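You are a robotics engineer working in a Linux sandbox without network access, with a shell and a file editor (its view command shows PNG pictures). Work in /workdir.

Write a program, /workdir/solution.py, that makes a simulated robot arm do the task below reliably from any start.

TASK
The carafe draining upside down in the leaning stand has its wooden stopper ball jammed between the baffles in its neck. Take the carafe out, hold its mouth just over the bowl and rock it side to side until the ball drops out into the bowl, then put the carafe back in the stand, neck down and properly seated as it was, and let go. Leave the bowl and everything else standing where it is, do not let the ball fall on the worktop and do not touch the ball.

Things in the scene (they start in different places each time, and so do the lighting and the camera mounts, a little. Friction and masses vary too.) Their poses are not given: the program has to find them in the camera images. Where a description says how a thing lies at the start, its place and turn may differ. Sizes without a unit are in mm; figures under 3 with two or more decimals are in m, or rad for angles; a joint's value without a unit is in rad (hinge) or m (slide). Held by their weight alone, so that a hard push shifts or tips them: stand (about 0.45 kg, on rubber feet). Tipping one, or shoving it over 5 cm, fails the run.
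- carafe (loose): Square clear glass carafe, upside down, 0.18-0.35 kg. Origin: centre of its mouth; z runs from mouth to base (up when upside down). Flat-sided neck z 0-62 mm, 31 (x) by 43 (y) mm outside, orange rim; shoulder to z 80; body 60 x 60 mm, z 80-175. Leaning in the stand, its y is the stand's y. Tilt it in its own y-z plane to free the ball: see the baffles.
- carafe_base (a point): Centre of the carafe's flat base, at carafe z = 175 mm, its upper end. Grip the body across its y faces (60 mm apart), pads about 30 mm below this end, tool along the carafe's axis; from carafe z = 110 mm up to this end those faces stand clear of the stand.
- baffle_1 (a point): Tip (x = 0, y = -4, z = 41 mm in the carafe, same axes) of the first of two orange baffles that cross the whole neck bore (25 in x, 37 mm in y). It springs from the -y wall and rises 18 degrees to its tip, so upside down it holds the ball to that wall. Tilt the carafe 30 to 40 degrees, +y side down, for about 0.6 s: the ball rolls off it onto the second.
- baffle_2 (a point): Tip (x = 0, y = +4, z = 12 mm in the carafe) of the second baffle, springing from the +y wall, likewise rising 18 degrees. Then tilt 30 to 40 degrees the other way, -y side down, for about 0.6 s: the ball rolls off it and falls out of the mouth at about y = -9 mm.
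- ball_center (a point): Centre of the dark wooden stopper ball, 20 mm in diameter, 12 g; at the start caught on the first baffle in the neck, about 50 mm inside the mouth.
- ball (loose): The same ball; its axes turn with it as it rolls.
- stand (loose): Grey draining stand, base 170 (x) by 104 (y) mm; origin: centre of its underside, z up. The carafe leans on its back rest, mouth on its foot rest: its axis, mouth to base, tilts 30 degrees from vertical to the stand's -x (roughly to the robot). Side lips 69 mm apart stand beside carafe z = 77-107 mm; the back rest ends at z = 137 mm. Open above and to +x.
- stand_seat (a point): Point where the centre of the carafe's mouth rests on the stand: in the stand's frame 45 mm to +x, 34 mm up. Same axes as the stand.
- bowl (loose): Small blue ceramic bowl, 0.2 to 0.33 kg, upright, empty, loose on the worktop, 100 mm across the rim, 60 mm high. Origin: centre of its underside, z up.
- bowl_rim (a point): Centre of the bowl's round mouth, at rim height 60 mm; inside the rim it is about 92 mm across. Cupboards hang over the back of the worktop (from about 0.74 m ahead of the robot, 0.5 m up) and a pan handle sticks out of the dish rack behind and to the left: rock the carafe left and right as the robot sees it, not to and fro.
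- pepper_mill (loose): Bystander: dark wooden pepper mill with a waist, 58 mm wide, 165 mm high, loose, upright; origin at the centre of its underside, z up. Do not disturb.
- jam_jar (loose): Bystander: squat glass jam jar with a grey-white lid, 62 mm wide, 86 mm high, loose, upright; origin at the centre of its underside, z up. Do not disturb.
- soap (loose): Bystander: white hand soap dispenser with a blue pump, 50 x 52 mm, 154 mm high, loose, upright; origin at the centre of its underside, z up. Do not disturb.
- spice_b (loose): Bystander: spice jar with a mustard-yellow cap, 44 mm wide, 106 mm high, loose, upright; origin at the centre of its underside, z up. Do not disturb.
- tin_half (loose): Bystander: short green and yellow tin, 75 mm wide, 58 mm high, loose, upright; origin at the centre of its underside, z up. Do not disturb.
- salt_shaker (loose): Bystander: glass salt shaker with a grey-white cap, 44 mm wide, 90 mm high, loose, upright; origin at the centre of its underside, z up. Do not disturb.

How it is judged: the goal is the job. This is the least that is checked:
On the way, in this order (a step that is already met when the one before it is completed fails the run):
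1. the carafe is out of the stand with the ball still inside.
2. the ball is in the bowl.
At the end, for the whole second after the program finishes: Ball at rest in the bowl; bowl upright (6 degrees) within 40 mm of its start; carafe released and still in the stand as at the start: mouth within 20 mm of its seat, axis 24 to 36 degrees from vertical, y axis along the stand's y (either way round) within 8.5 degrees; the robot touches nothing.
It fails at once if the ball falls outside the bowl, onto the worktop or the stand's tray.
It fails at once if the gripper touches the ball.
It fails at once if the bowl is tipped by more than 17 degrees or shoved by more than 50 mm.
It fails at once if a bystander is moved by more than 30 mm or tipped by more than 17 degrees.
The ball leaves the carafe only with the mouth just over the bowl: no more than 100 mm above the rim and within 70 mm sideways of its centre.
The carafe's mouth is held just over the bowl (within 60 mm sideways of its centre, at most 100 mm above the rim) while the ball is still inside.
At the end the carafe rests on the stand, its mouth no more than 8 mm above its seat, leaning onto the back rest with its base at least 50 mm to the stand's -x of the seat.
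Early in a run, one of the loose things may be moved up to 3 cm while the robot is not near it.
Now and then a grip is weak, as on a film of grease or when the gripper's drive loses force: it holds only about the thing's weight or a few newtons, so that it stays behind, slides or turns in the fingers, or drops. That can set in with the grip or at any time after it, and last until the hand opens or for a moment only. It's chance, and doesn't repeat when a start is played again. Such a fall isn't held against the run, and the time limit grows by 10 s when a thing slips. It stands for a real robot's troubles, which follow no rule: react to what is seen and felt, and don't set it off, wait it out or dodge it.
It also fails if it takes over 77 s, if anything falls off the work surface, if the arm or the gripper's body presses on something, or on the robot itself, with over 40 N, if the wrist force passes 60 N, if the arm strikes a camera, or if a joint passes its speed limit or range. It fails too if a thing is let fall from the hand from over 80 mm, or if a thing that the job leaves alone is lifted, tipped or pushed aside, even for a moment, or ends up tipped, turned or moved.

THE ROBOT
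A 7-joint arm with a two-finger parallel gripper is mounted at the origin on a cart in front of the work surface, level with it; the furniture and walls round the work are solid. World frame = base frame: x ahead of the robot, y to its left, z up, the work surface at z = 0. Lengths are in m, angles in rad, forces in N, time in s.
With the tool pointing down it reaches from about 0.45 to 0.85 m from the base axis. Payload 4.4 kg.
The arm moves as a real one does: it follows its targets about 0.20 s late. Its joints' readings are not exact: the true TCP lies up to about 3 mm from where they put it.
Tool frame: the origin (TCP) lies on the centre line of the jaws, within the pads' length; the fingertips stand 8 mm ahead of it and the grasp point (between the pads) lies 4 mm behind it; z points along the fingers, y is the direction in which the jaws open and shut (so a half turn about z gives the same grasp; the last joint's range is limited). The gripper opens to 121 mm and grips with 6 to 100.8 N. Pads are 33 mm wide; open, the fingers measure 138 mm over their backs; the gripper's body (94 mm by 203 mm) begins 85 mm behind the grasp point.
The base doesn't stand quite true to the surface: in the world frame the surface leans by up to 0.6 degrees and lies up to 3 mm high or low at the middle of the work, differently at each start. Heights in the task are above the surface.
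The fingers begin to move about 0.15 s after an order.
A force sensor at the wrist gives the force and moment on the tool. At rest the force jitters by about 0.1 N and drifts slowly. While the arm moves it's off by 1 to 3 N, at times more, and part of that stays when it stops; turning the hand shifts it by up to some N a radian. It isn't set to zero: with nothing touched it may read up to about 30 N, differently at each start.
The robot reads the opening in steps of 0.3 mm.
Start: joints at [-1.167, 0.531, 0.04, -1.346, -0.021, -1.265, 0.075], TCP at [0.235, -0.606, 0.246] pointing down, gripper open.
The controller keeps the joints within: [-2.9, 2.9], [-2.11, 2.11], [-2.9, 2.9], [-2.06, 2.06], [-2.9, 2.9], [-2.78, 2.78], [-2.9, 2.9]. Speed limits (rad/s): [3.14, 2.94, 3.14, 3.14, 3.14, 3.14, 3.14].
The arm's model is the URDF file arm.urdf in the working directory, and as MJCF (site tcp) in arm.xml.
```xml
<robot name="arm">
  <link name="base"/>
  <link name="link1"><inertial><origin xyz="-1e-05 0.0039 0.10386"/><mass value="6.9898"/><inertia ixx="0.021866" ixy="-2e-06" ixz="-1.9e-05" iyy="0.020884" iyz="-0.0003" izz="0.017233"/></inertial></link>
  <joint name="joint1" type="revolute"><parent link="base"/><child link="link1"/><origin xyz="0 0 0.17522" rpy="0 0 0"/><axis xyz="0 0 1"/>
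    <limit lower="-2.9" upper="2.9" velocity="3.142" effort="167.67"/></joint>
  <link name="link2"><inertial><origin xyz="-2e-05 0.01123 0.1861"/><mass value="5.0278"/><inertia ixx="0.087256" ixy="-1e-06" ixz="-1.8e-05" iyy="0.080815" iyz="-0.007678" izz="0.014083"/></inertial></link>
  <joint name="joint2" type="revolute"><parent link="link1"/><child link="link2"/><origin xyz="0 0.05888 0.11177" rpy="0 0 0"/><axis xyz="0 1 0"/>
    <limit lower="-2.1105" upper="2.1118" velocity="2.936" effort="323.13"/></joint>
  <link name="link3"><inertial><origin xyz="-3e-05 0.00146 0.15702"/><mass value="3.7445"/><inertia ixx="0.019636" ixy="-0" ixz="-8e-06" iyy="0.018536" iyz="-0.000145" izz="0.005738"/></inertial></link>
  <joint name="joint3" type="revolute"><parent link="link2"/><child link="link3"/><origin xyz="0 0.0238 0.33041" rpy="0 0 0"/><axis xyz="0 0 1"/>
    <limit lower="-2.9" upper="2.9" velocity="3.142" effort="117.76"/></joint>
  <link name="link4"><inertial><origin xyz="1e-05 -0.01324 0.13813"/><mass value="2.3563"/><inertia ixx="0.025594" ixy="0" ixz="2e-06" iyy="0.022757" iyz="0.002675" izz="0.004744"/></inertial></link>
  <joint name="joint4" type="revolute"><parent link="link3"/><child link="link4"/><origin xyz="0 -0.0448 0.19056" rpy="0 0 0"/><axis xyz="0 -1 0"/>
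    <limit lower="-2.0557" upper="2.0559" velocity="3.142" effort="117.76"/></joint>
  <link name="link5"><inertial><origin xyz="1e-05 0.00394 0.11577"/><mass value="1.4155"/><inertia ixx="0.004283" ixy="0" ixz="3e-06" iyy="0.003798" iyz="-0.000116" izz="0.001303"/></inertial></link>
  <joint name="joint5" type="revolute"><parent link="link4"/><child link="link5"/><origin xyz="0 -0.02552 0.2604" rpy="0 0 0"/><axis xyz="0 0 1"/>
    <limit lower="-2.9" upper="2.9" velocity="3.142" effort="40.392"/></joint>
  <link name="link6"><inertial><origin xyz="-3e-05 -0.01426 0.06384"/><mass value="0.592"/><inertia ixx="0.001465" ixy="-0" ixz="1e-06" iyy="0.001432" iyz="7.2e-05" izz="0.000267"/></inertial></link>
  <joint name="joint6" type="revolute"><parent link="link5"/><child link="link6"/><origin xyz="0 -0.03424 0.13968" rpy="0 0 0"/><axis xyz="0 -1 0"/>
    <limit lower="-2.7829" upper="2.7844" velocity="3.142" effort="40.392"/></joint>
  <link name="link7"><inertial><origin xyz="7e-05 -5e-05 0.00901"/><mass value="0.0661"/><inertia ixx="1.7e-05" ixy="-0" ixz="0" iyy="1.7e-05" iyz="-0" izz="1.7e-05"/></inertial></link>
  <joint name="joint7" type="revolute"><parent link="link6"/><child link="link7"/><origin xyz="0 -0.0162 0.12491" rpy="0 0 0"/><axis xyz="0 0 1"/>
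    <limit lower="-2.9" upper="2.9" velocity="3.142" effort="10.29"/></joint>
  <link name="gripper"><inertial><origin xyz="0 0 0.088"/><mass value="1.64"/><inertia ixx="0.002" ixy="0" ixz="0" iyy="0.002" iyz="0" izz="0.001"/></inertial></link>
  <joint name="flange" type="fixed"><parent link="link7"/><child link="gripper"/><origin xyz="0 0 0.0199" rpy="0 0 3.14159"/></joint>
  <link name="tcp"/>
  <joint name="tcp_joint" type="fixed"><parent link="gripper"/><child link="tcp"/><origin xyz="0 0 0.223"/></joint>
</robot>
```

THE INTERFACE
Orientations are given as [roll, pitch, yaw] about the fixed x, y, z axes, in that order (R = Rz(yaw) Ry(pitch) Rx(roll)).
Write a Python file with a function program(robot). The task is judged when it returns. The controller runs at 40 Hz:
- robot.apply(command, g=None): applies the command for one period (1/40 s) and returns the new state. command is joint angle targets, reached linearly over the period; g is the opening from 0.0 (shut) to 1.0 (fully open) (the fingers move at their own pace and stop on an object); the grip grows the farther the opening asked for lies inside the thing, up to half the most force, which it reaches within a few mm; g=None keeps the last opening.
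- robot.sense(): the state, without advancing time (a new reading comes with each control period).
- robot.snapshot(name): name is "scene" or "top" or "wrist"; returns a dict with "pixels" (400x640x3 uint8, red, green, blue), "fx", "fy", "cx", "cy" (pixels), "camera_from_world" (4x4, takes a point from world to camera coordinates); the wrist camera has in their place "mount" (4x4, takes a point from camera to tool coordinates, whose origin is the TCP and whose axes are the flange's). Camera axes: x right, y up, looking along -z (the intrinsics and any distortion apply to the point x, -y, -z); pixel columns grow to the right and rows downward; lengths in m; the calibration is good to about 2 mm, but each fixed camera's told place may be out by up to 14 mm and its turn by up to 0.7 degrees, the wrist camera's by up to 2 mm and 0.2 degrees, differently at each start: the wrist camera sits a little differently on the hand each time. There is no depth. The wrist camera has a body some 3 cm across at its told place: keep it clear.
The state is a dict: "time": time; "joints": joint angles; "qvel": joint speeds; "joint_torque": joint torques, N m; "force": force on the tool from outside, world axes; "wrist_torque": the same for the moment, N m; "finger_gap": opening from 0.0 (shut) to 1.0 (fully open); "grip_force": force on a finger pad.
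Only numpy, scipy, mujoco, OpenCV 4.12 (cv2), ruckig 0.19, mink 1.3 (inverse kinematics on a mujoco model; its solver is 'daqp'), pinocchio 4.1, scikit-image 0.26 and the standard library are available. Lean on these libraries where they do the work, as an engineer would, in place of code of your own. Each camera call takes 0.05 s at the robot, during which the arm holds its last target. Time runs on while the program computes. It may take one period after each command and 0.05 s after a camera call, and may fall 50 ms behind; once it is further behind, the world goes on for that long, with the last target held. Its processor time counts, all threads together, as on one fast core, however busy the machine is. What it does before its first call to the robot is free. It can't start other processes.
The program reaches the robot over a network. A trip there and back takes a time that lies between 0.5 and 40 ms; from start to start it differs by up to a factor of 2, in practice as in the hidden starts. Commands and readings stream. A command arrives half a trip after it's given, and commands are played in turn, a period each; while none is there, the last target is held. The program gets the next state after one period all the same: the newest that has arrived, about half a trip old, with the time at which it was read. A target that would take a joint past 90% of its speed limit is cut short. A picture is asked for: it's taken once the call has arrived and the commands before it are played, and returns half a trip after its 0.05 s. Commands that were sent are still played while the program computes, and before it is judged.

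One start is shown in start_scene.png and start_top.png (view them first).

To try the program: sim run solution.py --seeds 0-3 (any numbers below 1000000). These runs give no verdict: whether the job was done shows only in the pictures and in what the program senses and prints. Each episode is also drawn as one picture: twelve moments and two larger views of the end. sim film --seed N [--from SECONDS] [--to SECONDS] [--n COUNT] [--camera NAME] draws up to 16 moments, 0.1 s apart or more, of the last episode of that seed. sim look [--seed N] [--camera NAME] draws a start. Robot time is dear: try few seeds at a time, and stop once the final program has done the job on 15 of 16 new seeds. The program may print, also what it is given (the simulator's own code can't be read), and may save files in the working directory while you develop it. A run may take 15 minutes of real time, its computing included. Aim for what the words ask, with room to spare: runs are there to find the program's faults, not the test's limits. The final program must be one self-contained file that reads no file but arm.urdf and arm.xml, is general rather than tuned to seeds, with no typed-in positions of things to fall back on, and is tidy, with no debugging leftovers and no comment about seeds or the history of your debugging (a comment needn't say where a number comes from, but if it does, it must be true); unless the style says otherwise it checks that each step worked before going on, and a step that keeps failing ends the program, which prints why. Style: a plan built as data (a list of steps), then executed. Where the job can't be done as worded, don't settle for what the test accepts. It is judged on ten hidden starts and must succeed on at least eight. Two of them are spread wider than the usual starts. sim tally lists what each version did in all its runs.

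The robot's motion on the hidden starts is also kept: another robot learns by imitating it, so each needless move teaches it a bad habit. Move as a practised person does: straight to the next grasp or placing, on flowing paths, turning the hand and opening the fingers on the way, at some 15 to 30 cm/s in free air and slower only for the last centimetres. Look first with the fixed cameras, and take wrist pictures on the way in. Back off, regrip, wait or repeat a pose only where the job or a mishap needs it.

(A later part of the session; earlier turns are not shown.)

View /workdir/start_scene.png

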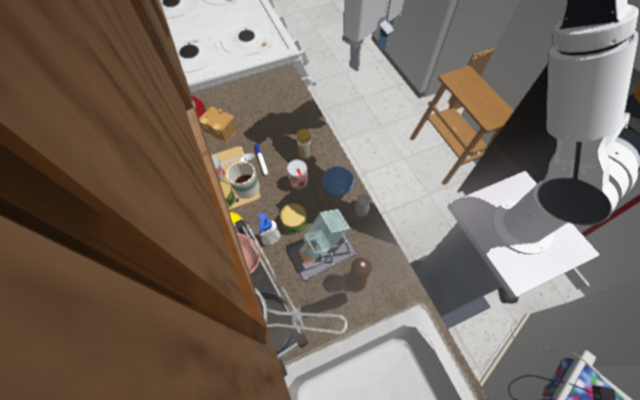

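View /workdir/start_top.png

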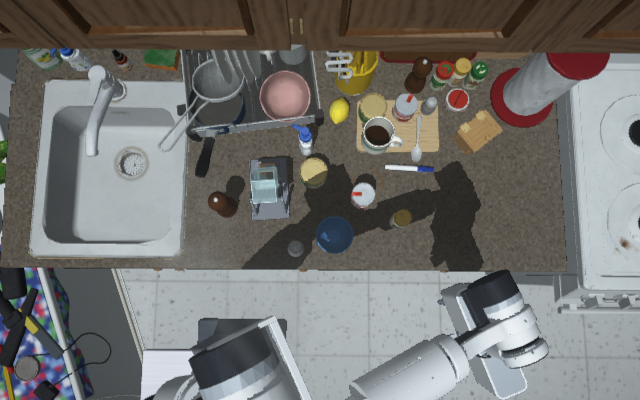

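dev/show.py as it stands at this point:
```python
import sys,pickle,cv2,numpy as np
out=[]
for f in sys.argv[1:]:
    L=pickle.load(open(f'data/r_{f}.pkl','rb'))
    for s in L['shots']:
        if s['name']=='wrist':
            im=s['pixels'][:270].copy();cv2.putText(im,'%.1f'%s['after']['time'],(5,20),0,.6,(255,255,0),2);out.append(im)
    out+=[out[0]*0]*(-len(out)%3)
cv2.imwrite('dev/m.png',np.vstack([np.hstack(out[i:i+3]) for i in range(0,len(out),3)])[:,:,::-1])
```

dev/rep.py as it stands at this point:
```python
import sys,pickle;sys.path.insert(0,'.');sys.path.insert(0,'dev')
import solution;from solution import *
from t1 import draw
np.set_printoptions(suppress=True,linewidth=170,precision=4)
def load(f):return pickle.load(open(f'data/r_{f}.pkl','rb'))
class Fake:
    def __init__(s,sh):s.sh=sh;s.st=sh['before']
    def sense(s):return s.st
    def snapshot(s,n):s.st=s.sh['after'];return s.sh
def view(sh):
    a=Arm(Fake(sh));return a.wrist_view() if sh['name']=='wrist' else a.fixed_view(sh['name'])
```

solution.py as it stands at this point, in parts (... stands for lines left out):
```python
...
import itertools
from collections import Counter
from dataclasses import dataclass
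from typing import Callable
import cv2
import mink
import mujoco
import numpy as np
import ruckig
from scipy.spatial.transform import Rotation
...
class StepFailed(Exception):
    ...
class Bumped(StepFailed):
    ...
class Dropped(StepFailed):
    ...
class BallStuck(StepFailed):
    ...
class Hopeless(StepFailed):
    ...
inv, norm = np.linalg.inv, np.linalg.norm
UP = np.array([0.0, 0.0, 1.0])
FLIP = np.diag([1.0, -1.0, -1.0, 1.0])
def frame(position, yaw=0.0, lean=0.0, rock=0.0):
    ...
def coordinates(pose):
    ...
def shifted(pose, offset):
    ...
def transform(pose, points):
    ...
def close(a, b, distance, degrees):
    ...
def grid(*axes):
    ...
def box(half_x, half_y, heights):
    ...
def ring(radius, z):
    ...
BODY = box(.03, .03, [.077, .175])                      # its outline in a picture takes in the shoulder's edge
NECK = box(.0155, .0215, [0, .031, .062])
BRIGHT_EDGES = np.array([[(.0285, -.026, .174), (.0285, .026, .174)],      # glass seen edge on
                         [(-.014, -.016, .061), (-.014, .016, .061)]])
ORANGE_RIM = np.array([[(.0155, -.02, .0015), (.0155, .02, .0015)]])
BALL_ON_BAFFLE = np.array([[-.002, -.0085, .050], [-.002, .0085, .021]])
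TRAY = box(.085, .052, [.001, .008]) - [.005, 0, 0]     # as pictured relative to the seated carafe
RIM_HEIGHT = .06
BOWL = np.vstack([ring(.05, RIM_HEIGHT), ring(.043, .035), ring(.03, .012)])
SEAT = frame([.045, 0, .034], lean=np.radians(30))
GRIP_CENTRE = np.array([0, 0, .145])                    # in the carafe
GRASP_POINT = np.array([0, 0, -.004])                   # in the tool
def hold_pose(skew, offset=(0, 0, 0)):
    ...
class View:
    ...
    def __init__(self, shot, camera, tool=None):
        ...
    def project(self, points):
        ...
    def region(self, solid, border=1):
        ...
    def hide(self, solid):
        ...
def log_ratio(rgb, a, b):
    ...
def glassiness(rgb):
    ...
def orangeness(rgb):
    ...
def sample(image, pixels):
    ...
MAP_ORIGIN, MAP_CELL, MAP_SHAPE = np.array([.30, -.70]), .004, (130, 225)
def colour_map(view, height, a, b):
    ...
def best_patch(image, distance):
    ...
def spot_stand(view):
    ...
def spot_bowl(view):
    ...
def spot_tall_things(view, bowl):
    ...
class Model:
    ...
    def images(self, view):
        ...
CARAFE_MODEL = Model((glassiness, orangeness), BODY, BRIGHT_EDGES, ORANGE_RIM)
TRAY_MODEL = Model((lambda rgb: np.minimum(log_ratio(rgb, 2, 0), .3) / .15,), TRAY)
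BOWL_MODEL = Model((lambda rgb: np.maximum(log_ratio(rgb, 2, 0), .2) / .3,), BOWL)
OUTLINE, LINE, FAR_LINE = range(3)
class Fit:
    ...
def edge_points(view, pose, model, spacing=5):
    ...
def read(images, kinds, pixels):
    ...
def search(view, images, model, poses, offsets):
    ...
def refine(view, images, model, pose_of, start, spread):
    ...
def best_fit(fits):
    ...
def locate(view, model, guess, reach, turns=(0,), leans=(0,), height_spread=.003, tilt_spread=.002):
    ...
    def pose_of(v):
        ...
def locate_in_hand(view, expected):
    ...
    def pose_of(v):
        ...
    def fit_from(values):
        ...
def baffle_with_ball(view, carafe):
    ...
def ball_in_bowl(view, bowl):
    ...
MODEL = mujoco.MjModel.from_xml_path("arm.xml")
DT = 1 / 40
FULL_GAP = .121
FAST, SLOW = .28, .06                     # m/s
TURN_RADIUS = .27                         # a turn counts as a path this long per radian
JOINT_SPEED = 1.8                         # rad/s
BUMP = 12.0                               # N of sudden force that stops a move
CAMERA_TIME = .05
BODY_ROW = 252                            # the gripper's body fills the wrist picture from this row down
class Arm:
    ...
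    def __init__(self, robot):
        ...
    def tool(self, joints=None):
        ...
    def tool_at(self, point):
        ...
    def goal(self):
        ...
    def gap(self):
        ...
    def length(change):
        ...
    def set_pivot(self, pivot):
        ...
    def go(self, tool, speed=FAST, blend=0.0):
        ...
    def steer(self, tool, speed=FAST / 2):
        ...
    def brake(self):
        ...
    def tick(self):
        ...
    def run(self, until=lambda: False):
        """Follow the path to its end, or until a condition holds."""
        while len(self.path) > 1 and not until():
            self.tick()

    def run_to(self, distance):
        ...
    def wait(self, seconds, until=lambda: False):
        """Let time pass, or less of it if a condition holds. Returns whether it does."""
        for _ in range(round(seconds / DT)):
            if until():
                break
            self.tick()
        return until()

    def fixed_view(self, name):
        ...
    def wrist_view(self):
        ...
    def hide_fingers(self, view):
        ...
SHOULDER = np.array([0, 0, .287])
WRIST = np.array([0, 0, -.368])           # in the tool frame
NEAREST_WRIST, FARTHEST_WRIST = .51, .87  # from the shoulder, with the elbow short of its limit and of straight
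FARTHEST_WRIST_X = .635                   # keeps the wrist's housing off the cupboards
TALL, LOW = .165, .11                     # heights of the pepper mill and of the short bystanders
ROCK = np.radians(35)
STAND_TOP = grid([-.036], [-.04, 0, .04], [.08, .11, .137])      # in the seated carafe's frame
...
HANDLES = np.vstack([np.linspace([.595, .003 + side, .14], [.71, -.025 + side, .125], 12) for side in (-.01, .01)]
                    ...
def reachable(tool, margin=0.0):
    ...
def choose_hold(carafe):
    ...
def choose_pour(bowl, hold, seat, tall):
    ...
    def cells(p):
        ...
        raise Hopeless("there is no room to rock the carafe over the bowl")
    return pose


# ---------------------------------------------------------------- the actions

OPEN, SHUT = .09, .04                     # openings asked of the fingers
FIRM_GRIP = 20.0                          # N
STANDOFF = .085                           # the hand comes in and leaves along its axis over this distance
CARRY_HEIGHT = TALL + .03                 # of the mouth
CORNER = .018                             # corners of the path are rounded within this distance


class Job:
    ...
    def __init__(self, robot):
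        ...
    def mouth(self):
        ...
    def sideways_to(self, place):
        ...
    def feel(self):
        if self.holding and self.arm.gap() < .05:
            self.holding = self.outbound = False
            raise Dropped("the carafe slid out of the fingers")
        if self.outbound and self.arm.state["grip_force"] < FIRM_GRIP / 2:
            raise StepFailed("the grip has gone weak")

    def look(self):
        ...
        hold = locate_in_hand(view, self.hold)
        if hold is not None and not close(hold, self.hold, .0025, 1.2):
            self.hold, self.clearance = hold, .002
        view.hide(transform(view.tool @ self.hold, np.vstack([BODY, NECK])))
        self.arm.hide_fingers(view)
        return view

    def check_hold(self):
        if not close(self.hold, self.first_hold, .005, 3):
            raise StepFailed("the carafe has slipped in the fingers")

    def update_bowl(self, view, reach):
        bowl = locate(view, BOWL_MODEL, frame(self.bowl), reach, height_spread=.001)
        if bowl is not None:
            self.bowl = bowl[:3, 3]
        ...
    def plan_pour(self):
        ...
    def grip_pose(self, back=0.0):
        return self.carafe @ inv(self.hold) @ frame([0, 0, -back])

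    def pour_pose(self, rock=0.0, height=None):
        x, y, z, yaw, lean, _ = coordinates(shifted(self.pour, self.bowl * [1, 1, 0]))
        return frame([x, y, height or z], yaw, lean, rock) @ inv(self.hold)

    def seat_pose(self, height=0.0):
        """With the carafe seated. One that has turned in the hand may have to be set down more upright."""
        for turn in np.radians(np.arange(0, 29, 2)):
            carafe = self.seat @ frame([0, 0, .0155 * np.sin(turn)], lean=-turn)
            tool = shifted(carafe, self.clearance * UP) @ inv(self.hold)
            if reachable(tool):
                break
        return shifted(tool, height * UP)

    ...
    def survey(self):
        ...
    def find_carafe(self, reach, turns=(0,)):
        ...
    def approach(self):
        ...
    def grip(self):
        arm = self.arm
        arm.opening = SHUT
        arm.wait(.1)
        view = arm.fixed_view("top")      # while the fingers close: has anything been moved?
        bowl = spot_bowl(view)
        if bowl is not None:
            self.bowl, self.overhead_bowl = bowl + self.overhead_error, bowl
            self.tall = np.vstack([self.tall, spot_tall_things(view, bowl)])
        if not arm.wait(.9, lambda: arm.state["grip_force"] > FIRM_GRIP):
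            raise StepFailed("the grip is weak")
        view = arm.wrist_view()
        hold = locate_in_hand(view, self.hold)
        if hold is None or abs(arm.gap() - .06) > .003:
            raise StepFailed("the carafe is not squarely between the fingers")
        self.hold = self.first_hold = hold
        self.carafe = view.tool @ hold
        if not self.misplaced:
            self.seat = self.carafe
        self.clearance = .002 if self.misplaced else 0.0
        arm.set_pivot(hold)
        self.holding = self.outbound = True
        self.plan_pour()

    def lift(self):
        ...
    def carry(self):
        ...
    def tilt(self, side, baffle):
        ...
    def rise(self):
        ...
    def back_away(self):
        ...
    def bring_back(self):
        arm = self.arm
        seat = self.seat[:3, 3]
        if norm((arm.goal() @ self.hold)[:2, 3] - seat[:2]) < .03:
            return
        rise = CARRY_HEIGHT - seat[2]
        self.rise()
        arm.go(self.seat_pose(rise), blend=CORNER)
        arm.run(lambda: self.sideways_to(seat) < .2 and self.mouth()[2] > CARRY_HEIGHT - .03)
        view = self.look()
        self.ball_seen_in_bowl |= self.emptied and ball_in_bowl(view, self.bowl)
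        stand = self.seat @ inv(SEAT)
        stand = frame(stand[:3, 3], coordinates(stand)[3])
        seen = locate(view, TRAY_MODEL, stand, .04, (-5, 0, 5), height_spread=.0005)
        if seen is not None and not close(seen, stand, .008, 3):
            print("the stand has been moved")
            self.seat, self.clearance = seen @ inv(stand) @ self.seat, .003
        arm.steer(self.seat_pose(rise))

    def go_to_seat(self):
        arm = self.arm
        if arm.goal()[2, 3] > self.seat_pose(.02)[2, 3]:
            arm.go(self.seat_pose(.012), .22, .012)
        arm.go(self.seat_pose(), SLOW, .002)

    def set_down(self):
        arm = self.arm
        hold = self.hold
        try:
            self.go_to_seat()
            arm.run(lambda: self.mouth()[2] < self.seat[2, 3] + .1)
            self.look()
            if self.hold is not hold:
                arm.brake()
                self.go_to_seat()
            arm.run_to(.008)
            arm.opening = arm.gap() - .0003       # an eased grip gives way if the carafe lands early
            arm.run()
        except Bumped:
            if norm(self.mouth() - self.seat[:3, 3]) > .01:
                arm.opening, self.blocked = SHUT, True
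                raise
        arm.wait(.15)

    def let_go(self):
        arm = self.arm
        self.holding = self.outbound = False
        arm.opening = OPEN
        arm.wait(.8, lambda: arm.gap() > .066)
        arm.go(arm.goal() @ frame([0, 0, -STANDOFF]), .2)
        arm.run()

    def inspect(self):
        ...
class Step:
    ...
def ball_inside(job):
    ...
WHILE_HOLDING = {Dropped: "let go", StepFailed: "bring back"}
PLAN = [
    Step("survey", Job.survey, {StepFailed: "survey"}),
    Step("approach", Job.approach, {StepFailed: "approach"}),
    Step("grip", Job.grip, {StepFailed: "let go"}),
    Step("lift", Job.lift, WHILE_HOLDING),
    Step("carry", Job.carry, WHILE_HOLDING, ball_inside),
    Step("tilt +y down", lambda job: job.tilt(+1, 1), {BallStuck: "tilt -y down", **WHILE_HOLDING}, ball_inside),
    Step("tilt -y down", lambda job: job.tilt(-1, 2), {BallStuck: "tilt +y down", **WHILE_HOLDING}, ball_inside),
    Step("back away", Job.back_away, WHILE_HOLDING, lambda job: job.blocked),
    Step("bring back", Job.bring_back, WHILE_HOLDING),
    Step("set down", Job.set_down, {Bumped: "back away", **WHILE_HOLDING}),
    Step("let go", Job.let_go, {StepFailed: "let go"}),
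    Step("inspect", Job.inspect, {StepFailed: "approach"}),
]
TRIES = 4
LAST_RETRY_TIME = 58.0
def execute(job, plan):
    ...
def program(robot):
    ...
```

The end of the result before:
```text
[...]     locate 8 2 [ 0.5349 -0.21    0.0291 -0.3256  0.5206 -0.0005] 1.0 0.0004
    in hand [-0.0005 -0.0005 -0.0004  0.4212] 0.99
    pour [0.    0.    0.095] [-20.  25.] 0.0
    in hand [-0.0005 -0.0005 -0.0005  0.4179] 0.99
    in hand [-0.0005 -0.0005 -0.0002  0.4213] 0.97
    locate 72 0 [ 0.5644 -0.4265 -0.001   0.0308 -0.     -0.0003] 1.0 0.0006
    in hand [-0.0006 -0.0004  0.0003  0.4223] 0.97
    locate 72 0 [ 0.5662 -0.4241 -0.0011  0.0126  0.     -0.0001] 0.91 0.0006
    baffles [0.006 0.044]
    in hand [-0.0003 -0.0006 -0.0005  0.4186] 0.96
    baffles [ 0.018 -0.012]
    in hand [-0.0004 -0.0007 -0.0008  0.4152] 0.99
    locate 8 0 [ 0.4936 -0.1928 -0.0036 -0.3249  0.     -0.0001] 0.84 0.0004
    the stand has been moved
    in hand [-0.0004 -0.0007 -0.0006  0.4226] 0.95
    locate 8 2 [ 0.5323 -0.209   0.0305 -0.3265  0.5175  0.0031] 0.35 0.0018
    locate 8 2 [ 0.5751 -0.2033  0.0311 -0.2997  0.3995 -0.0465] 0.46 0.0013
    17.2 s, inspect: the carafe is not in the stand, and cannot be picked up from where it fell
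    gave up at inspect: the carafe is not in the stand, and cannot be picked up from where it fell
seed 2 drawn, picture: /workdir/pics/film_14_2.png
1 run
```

```bash
cd /workdir; python3 dev/show.py 2851; cat > dev/t9.py <<'E'
from rep import *
L=load(sys.argv[1]);a=Arm(Fake(L['shots'][0]))
for i,s in enumerate(L['states']):
    if i%2==0 and any(x<s['time']<y for x,y in eval(sys.argv[2])):print('%.2f'%s['time'],s['force'].round(1),s['wrist_torque'].round(2),'%.1f %.1f'%(s['finger_gap']*121,s['grip_force']),(a.tool(s['joints'])[:3,3]*1000).round(1),(a.tool(L['cmd'][i][0])[2,3]*1000).round(1),round(L['cmd'][i][1]*121,1))
E
python3 dev/t9.py 2851 "[(3.2,5.4),(15.4,16.9)]"; sim film --seed 2 --from 15.6 --to 17.4 --n 12 --camera wrist
```

View /workdir/pics/film_14_2.png

```text
3.23 [ -0.2  -1.9 -10.3] [0.23 0.08 0.01] 86.4 0.0 [ 467.2 -186.6  151.4] 150.2 40.0
3.28 [ -0.1  -1.7 -10.3] [0.22 0.08 0.02] 79.9 0.0 [ 467.3 -186.7  151.3] 150.2 40.0
3.33 [ -0.1  -1.7 -10.1] [0.21 0.07 0.01] 72.2 0.0 [ 467.4 -186.8  151.1] 150.2 40.0
3.38 [ -0.1  -1.7 -10.1] [0.21 0.08 0.01] 64.1 0.0 [ 467.4 -186.7  151. ] 150.2 40.0
3.43 [-1.1 -2.  -6.3] [ 0.09  0.24 -0.06] 59.9 50.4 [ 467.4 -186.7  150.9] 150.2 40.0
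3.55 [-1.3 -1.6 -3.6] [ 0.15  0.23 -0.07] 59.9 50.4 [ 467.4 -186.6  150.9] 150.3 40.0
3.60 [-0.4 -1.7 -7.8] [0.31 0.13 0.03] 59.9 40.6 [ 467.5 -186.6  150.8] 150.9 40.0
3.65 [-0.6 -2.3 -6.9] [ 0.16  0.08 -0.01] 59.9 33.8 [ 467.5 -186.5  150.8] 152.3 40.0
3.70 [-0.2 -2.3 -7.4] [ 0.15  0.01 -0.01] 59.9 33.1 [ 467.5 -186.5  150.7] 154.5 40.0
3.75 [ 0.6 -2.6 -9.3] [ 0.02 -0.16 -0.05] 59.9 33.0 [ 467.5 -186.5  150.8] 157.6 40.0
3.80 [  1.8  -2.2 -12.6] [ 0.08 -0.31 -0.04] 59.9 33.0 [ 467.3 -186.2  151.1] 161.2 40.0
3.85 [  0.5  -1.8 -13. ] [ 0.18 -0.06  0.  ] 59.9 33.0 [ 466.9 -186.   152.2] 165.0 40.0
3.90 [ -0.1  -1.4 -13.4] [0.24 0.06 0.  ] 59.9 33.0 [ 466.4 -185.7  154.3] 168.8 40.0
3.95 [  0.4  -1.5 -13.3] [0.23 0.04 0.  ] 59.9 33.0 [ 466.4 -185.8  157.2] 172.7 40.0
4.13 [ -0.5  -1.8 -12.4] [0.26 0.17 0.01] 59.9 50.4 [ 467.3 -186.5  170.1] 177.1 40.0
4.18 [ -0.8  -1.5 -12.5] [0.25 0.16 0.  ] 59.9 50.4 [ 467.6 -186.6  172.3] 179.5 40.0
4.23 [ -0.4  -1.5 -13.1] [0.26 0.2  0.01] 59.9 50.4 [ 467.5 -186.6  173.8] 178.9 40.0
4.28 [ -0.1  -1.2 -12.9] [0.29 0.23 0.02] 59.9 50.4 [ 467.3 -186.5  175.3] 176.9 40.0
4.33 [  0.   -1.5 -12.8] [0.28 0.21 0.01] 59.9 50.4 [ 467.4 -186.6  176.6] 174.1 40.0
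4.38 [  0.4  -1.7 -12.8] [0.24 0.12 0.01] 59.9 50.4 [ 467.9 -186.8  177.1] 170.5 40.0
4.43 [ -1.   -1.1 -12.8] [0.31 0.33 0.02] 59.9 50.4 [ 468.  -186.9  176.8] 166.7 40.0
4.48 [ -0.6  -1.3 -12.1] [0.27 0.22 0.01] 59.9 50.4 [ 468.9 -187.2  175.8] 163.4 59.6
4.53 [ -0.5  -1.6 -12.1] [0.25 0.13 0.01] 59.9 50.4 [ 470.  -187.5  173.7] 160.8 59.6
4.58 [ -0.1  -1.5 -12.8] [0.25 0.17 0.  ] 59.9 50.4 [ 470.5 -187.7  170.7] 159.0 59.6
4.63 [ -0.2  -1.6 -13. ] [0.26 0.19 0.02] 59.9 50.4 [ 470.6 -187.7  167.3] 157.9 59.6
4.68 [ -0.4  -1.9 -13.2] [0.28 0.21 0.01] 59.9 50.4 [ 470.4 -187.7  164.3] 157.4 59.6
4.73 [  0.2  -1.6 -13.3] [0.27 0.22 0.01] 59.9 50.4 [ 470.3 -187.6  161.8] 157.4 59.6
4.78 [ -0.1  -1.5 -13.9] [0.28 0.22 0.01] 59.9 14.0 [ 470.3 -187.6  160. ] 157.4 59.6
4.83 [ -0.   -1.4 -13.5] [0.28 0.21 0.01] 59.9 13.5 [ 470.4 -187.7  158.8] 157.4 59.6
4.88 [  0.   -1.7 -13.3] [0.27 0.2  0.01] 59.9 13.5 [ 470.5 -187.7  158.2] 157.4 59.6
4.93 [ -0.3  -1.6 -13.2] [0.27 0.2  0.01] 59.9 13.5 [ 470.7 -187.8  158. ] 157.4 90.0
4.98 [ -0.2  -1.7 -13.5] [0.27 0.2  0.01] 59.9 13.5 [ 470.8 -187.8  157.9] 157.4 90.0
5.03 [ -0.4  -1.5 -13.3] [0.28 0.21 0.01] 59.9 13.5 [ 470.8 -187.9  157.8] 157.4 90.0
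5.08 [  0.1  -1.7 -10.1] [0.22 0.04 0.01] 61.8 0.0 [ 471.  -187.9  157.9] 157.4 90.0
5.13 [ -0.2  -1.6 -10.3] [0.22 0.07 0.01] 67.6 0.0 [ 471.1 -188.   157.9] 157.4 90.0
5.18 [ -0.2  -1.6 -10.4] [0.21 0.08 0.01] 75.1 0.0 [ 471.1 -188.   157.9] 157.5 90.0
5.23 [ -0.2  -1.6 -10.3] [0.23 0.09 0.02] 83.2 0.0 [ 471.1 -188.   157.9] 158.0 90.0
5.28 [ -0.3  -1.6 -10.2] [0.22 0.09 0.01] 87.7 0.0 [ 471.1 -188.   157.9] 159.6 90.0
5.33 [ -0.3  -1.6 -10.3] [0.22 0.09 0.  ] 89.0 0.0 [ 471.1 -188.   157.9] 162.7 90.0
5.38 [  0.1  -1.6 -10.8] [0.21 0.03 0.01] 89.7 0.0 [ 471.  -187.9  157.9] 167.5 90.0
15.42 [  0.   -1.7 -13.4] [-0.03 -0.7  -0.  ] 59.9 50.4 [ 517.4 -201.5  229.4] 200.5 40.0
15.47 [ -0.3  -1.7 -12.9] [-0.05 -0.73 -0.01] 59.9 50.4 [ 517.6 -201.5  222.5] 194.8 40.0
15.52 [ -0.3  -1.8 -13.5] [-0.05 -0.74  0.  ] 59.9 50.4 [ 517.7 -201.5  215.6] 190.1 40.0
15.57 [ -0.3  -1.3 -13.4] [-0.06 -0.73 -0.  ] 59.9 50.4 [ 517.7 -201.6  208.9] 186.4 40.0
15.62 [ -0.   -2.3 -13.6] [-0.05 -0.74 -0.  ] 59.9 50.4 [ 517.6 -201.6  202.6] 183.4 59.6
15.67 [  0.3  -1.3 -14. ] [-0.06 -0.75 -0.01] 59.9 50.4 [ 517.6 -201.6  197.1] 181.2 59.6
15.72 [  0.2  -1.5 -14.2] [-0.05 -0.74 -0.01] 59.9 50.4 [ 517.6 -201.6  192.4] 179.7 59.6
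15.77 [  0.   -0.9 -13.6] [-0.05 -0.75 -0.  ] 59.9 50.4 [ 517.6 -201.6  188.6] 178.9 59.6
15.82 [ -0.3  -1.2 -13.9] [-0.05 -0.75 -0.  ] 59.9 50.4 [ 517.7 -201.6  185.5] 178.7 59.6
15.87 [ -0.2  -1.4 -13.7] [-0.06 -0.74  0.  ] 59.9 18.5 [ 517.7 -201.6  183.2] 178.7 59.6
15.92 [ -0.2  -1.  -13.7] [-0.05 -0.73 -0.  ] 59.9 14.1 [ 517.8 -201.6  181.6] 178.7 59.6
15.97 [  0.   -1.8 -13.6] [-0.05 -0.72 -0.  ] 59.9 14.1 [ 517.8 -201.6  180.7] 178.7 59.6
16.02 [ -0.1  -1.9 -13.3] [-0.04 -0.73 -0.01] 59.9 14.1 [ 517.9 -201.6  180.1] 178.7 90.0
16.07 [ -0.2  -1.5 -13.3] [-0.05 -0.73 -0.  ] 59.9 14.1 [ 518.  -201.6  179.7] 178.7 90.0
16.12 [ -0.3  -1.6 -13.3] [-0.04 -0.73 -0.01] 59.9 14.1 [ 518.  -201.6  179.5] 178.7 90.0
16.17 [  0.1  -1.6 -11.4] [-0.   -0.61 -0.  ] 60.2 0.0 [ 518.  -201.6  179.4] 178.7 90.0
16.22 [ -0.3  -1.6 -10.6] [ 0.03 -0.53 -0.  ] 64.4 0.0 [ 518.  -201.6  179.4] 178.7 90.0
16.27 [ -0.   -1.7 -10.6] [ 0.01 -0.54  0.01] 71.2 0.0 [ 518.  -201.6  179.4] 178.8 90.0
16.32 [ -0.1  -1.7 -10.5] [ 0.01 -0.54 -0.  ] 79.0 0.0 [ 518.  -201.6  179.4] 179.0 90.0
16.37 [ -0.1  -1.7 -10.5] [ 0.01 -0.54  0.01] 85.8 0.0 [ 518.  -201.6  179.3] 180.0 90.0
16.42 [ -0.1  -1.6 -10.5] [ 0.02 -0.54  0.  ] 88.7 0.0 [ 518.  -201.6  179.2] 182.1 90.0
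16.47 [ -0.2  -1.6 -10.8] [ 0.02 -0.52 -0.  ] 89.7 0.0 [ 518.  -201.6  179.2] 185.9 90.0
16.52 [ -0.2  -1.8 -11.3] [ 0.01 -0.54 -0.  ] 90.0 0.0 [ 518.1 -201.6  179.6] 191.3 90.0
16.57 [ -0.5  -1.7 -11.3] [ 0.02 -0.53 -0.  ] 90.0 0.0 [ 518.3 -201.7  181. ] 198.3 90.0
16.62 [ -0.7  -1.3 -12.1] [ 0.02 -0.54  0.  ] 90.0 0.0 [ 519.  -201.9  183.6] 206.4 90.0
16.67 [ -0.5  -1.4 -12.5] [ 0.03 -0.55  0.  ] 90.0 0.0 [ 520.3 -202.3  187.5] 215.2 90.0
16.72 [ -0.8  -2.  -11.8] [ 0.02 -0.55 -0.  ] 90.0 0.0 [ 522.2 -202.9  192.9] 224.2 90.0
16.77 [ -0.9  -1.9 -11.1] [ 0.03 -0.54 -0.  ] 90.0 0.0 [ 524.4 -203.6  199.5] 233.0 90.0
16.82 [ -0.9  -1.9 -10.8] [ 0.01 -0.55 -0.01] 90.0 0.0 [ 527.  -204.4  207. ] 241.0 90.0
16.87 [ -0.4  -2.3 -10.8] [ 0.02 -0.55  0.  ] 90.0 0.0 [ 529.6 -205.3  215. ] 247.8 90.0
picture: /workdir/pics/part_1_2.png
```

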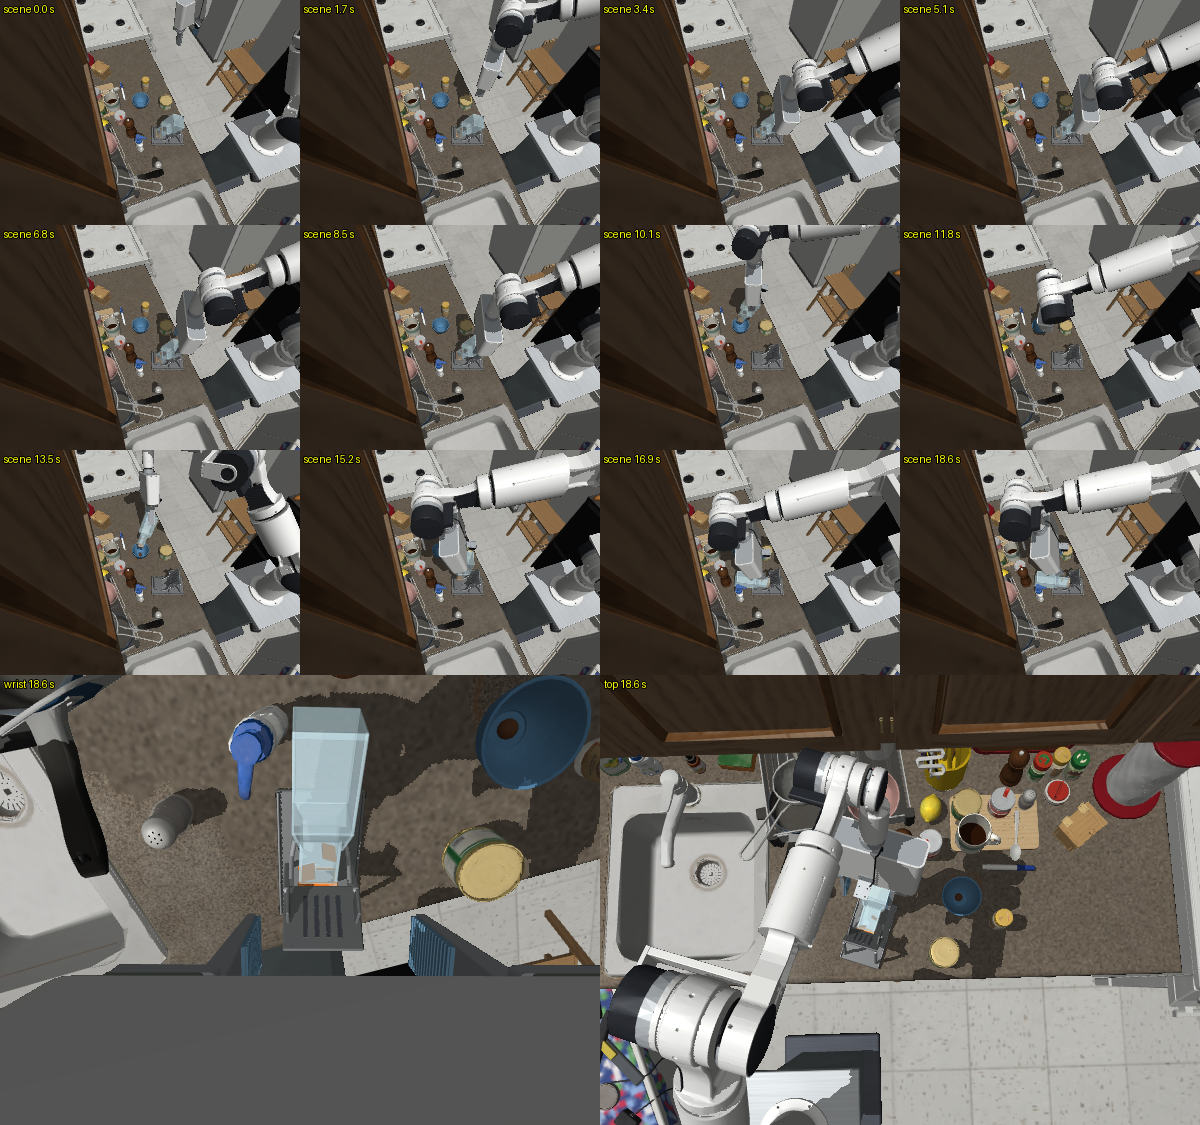

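```bash
cd /workdir; python3 - <<'E'
s=open('solution.py').read()
a=s.index('    def seat_pose(');b=s.index('    # Steps.')
s=s[:a]+'''    def seating(self):
        """Tool pose that seats the carafe, and the angle by which the back rest has to turn it in the fingers.

        The angle is zero unless the carafe has swung in the hand farther than the elbow can make up for.
        """
        exact = shifted(self.seat, self.clearance * UP) @ inv(self.hold)
        for turn in np.radians(np.arange(46)):
            tool = exact @ frame(GRASP_POINT, lean=turn) @ frame(-GRASP_POINT)
            if reachable(tool):
                break
        return tool, turn

    def over_seat_pose(self):
        tool, _ = self.seating()
        return shifted(tool, (CARRY_HEIGHT - (tool @ self.hold)[2, 3]) * UP)

'''+s[b:]
s=s.replace('''        seat = self.seat[:3, 3]
        if norm((arm.goal() @ self.hold)[:2, 3] - seat[:2]) < .03:
            return
        rise = CARRY_HEIGHT - seat[2]
        self.rise()
        arm.go(self.seat_pose(rise), blend=CORNER)
        arm.run(lambda: self.sideways_to(seat) < .2 and''','''        if norm((arm.goal() - self.over_seat_pose())[:2, 3]) < .035:
            return
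        self.rise()
        arm.go(self.over_seat_pose(), blend=CORNER)
        arm.run(lambda: self.sideways_to(self.seat[:3, 3]) < .2 and''')
s=s.replace("arm.steer(self.seat_pose(rise))","arm.steer(self.over_seat_pose())")
a=s.index('    def go_to_seat(');b=s.index('    def let_go(')
s=s[:a]+'''    def go_to_seat(self):
        """Add the legs down to the seat. Returns the tool's final pose and the height from which it goes gently."""
        tool, turn = self.seating()
        gentle = .012 + .22 * np.sin(turn)
        if self.arm.goal()[2, 3] > tool[2, 3] + gentle + .008:
            self.arm.go(shifted(tool, gentle * UP), .22, .012)
        self.arm.go(tool, SLOW, .002)
        return tool, gentle

    def set_down(self):
        arm, hold = self.arm, self.hold
        tool, gentle = self.go_to_seat()
        try:
            arm.run(lambda: arm.tool()[2, 3] < tool[2, 3] + gentle + .09)
            self.look()
            if self.hold is not hold:
                arm.brake()
                tool, gentle = self.go_to_seat()
            arm.run_to(gentle)
            if arm.state["grip_force"] > FIRM_GRIP:
                arm.opening = arm.gap() - .00015      # a light grip lets the stand guide the carafe home
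            arm.run()
        except Bumped:
            if norm((arm.tool() - tool)[:3, 3]) > .01:
                arm.opening, self.blocked = SHUT, True
                raise
        arm.wait(.15)

'''+s[b:]
s=s.replace("FIRM_GRIP = 20.0                          # N","FIRM_GRIP = 42.0                          # N; a sound grip gives half the gripper's greatest force")
s=s.replace('''        if self.outbound and self.arm.state["grip_force"] < FIRM_GRIP / 2:
            raise StepFailed("the grip has gone weak")
''','''        if self.outbound:
            self.check_grip()

    def check_grip(self):
        if self.arm.state["grip_force"] < FIRM_GRIP:
            raise StepFailed("the grip is weak")
''')
s=s.replace('''    def check_hold(self):
''','''    def check_hold(self):
        self.check_grip()
''')
s=s.replace('''        if not arm.wait(.9, lambda: arm.state["grip_force"] > FIRM_GRIP):
            raise StepFailed("the grip is weak")
        view = arm.wrist_view()
''','''        arm.wait(.6, lambda: arm.state["grip_force"] > 1 and arm.gap() < .0602)
        arm.wait(DT)
        view = arm.wrist_view()
        self.check_grip()
''')
s=s.replace('''        """Let time pass, or less of it if a condition holds. Returns whether it does."""''','''        """Let time pass, or less of it if a condition holds."""''').replace("            self.tick()\n        return until()\n","            self.tick()\n")
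open('solution.py','w').write(s)
E
python3 -c "
from solution import *
t=frame([.5,0,.15],0,.4)@FLIP
print(coordinates(t@frame(GRASP_POINT,lean=.1)@frame(-GRASP_POINT)@FLIP))"
cat > dev/fC.py <<'E'
# first set-down forced nearly upright
_lift=Job.lift;_r=reachable
def lift(job):
    global reachable
    _lift(job)
    reachable=lambda tool,margin=0.:_r(tool,margin) and (margin>0 or coordinates(tool@job.hold)[4]<np.radians(7))
PLAN[3].action=lift
E
cat solution.py dev/harness.py dev/fC.py > dev/faultC.py; sim run dev/faultC.py --seeds 6
```

```text
[ 0.49962441  0.          0.1498629   0.          0.3        -0.        ]
seed 6: ran (14.72 s)
  peaks (forces smoothed over 0.04 s; joint_speed as a share of its limit): {'wrist_N': 6.76, 'joint_speed': 0.51}
  printed:
    data/r_37533.pkl
    locate 8 2 [ 0.5493 -0.2357  0.0323 -0.1084  0.5226  0.0001] 0.93 0.0006
    locate 8 2 [ 0.5481 -0.2369  0.0321 -0.1004  0.5211  0.0001] 0.99 0.0004
    in hand [-0.0001 -0.0003 -0.0025  0.3422] 0.95
    pour [0.    0.    0.113] [ 0. 20.] 0.0
    in hand [-0.0002 -0.0002 -0.0019  0.3451] 0.95
    in hand [-0.0001 -0.0002 -0.0022  0.345 ] 0.96
    locate 72 0 [ 0.6412 -0.2793 -0.0008 -0.0169 -0.0002 -0.0001] 1.0 0.0004
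    in hand [-0.0001 -0.     -0.0014  0.3448] 0.97
    locate 72 0 [ 0.6421 -0.2773 -0.0008 -0.0161  0.     -0.    ] 1.0 0.0006
    baffles [-0.02   0.064]
    in hand [ 0.0003 -0.0004 -0.0022  0.3405] 0.95
    baffles [-0.002 -0.004]
    in hand [ 0.     -0.0002 -0.0021  0.343 ] 0.99
    locate 8 0 [0. 0. 0. 0. 0. 0.] 0.0 inf
    in hand [-0.     -0.0002 -0.0021  0.3429] 0.99
    locate 8 2 [ 0.5471 -0.2368  0.0341 -0.0959  0.5185  0.    ] 0.88 0.0008
    done: the ball is in the bowl and the carafe is seated in the stand
seed 6 drawn, picture: /workdir/pics/film_15_6.png
1 run
```

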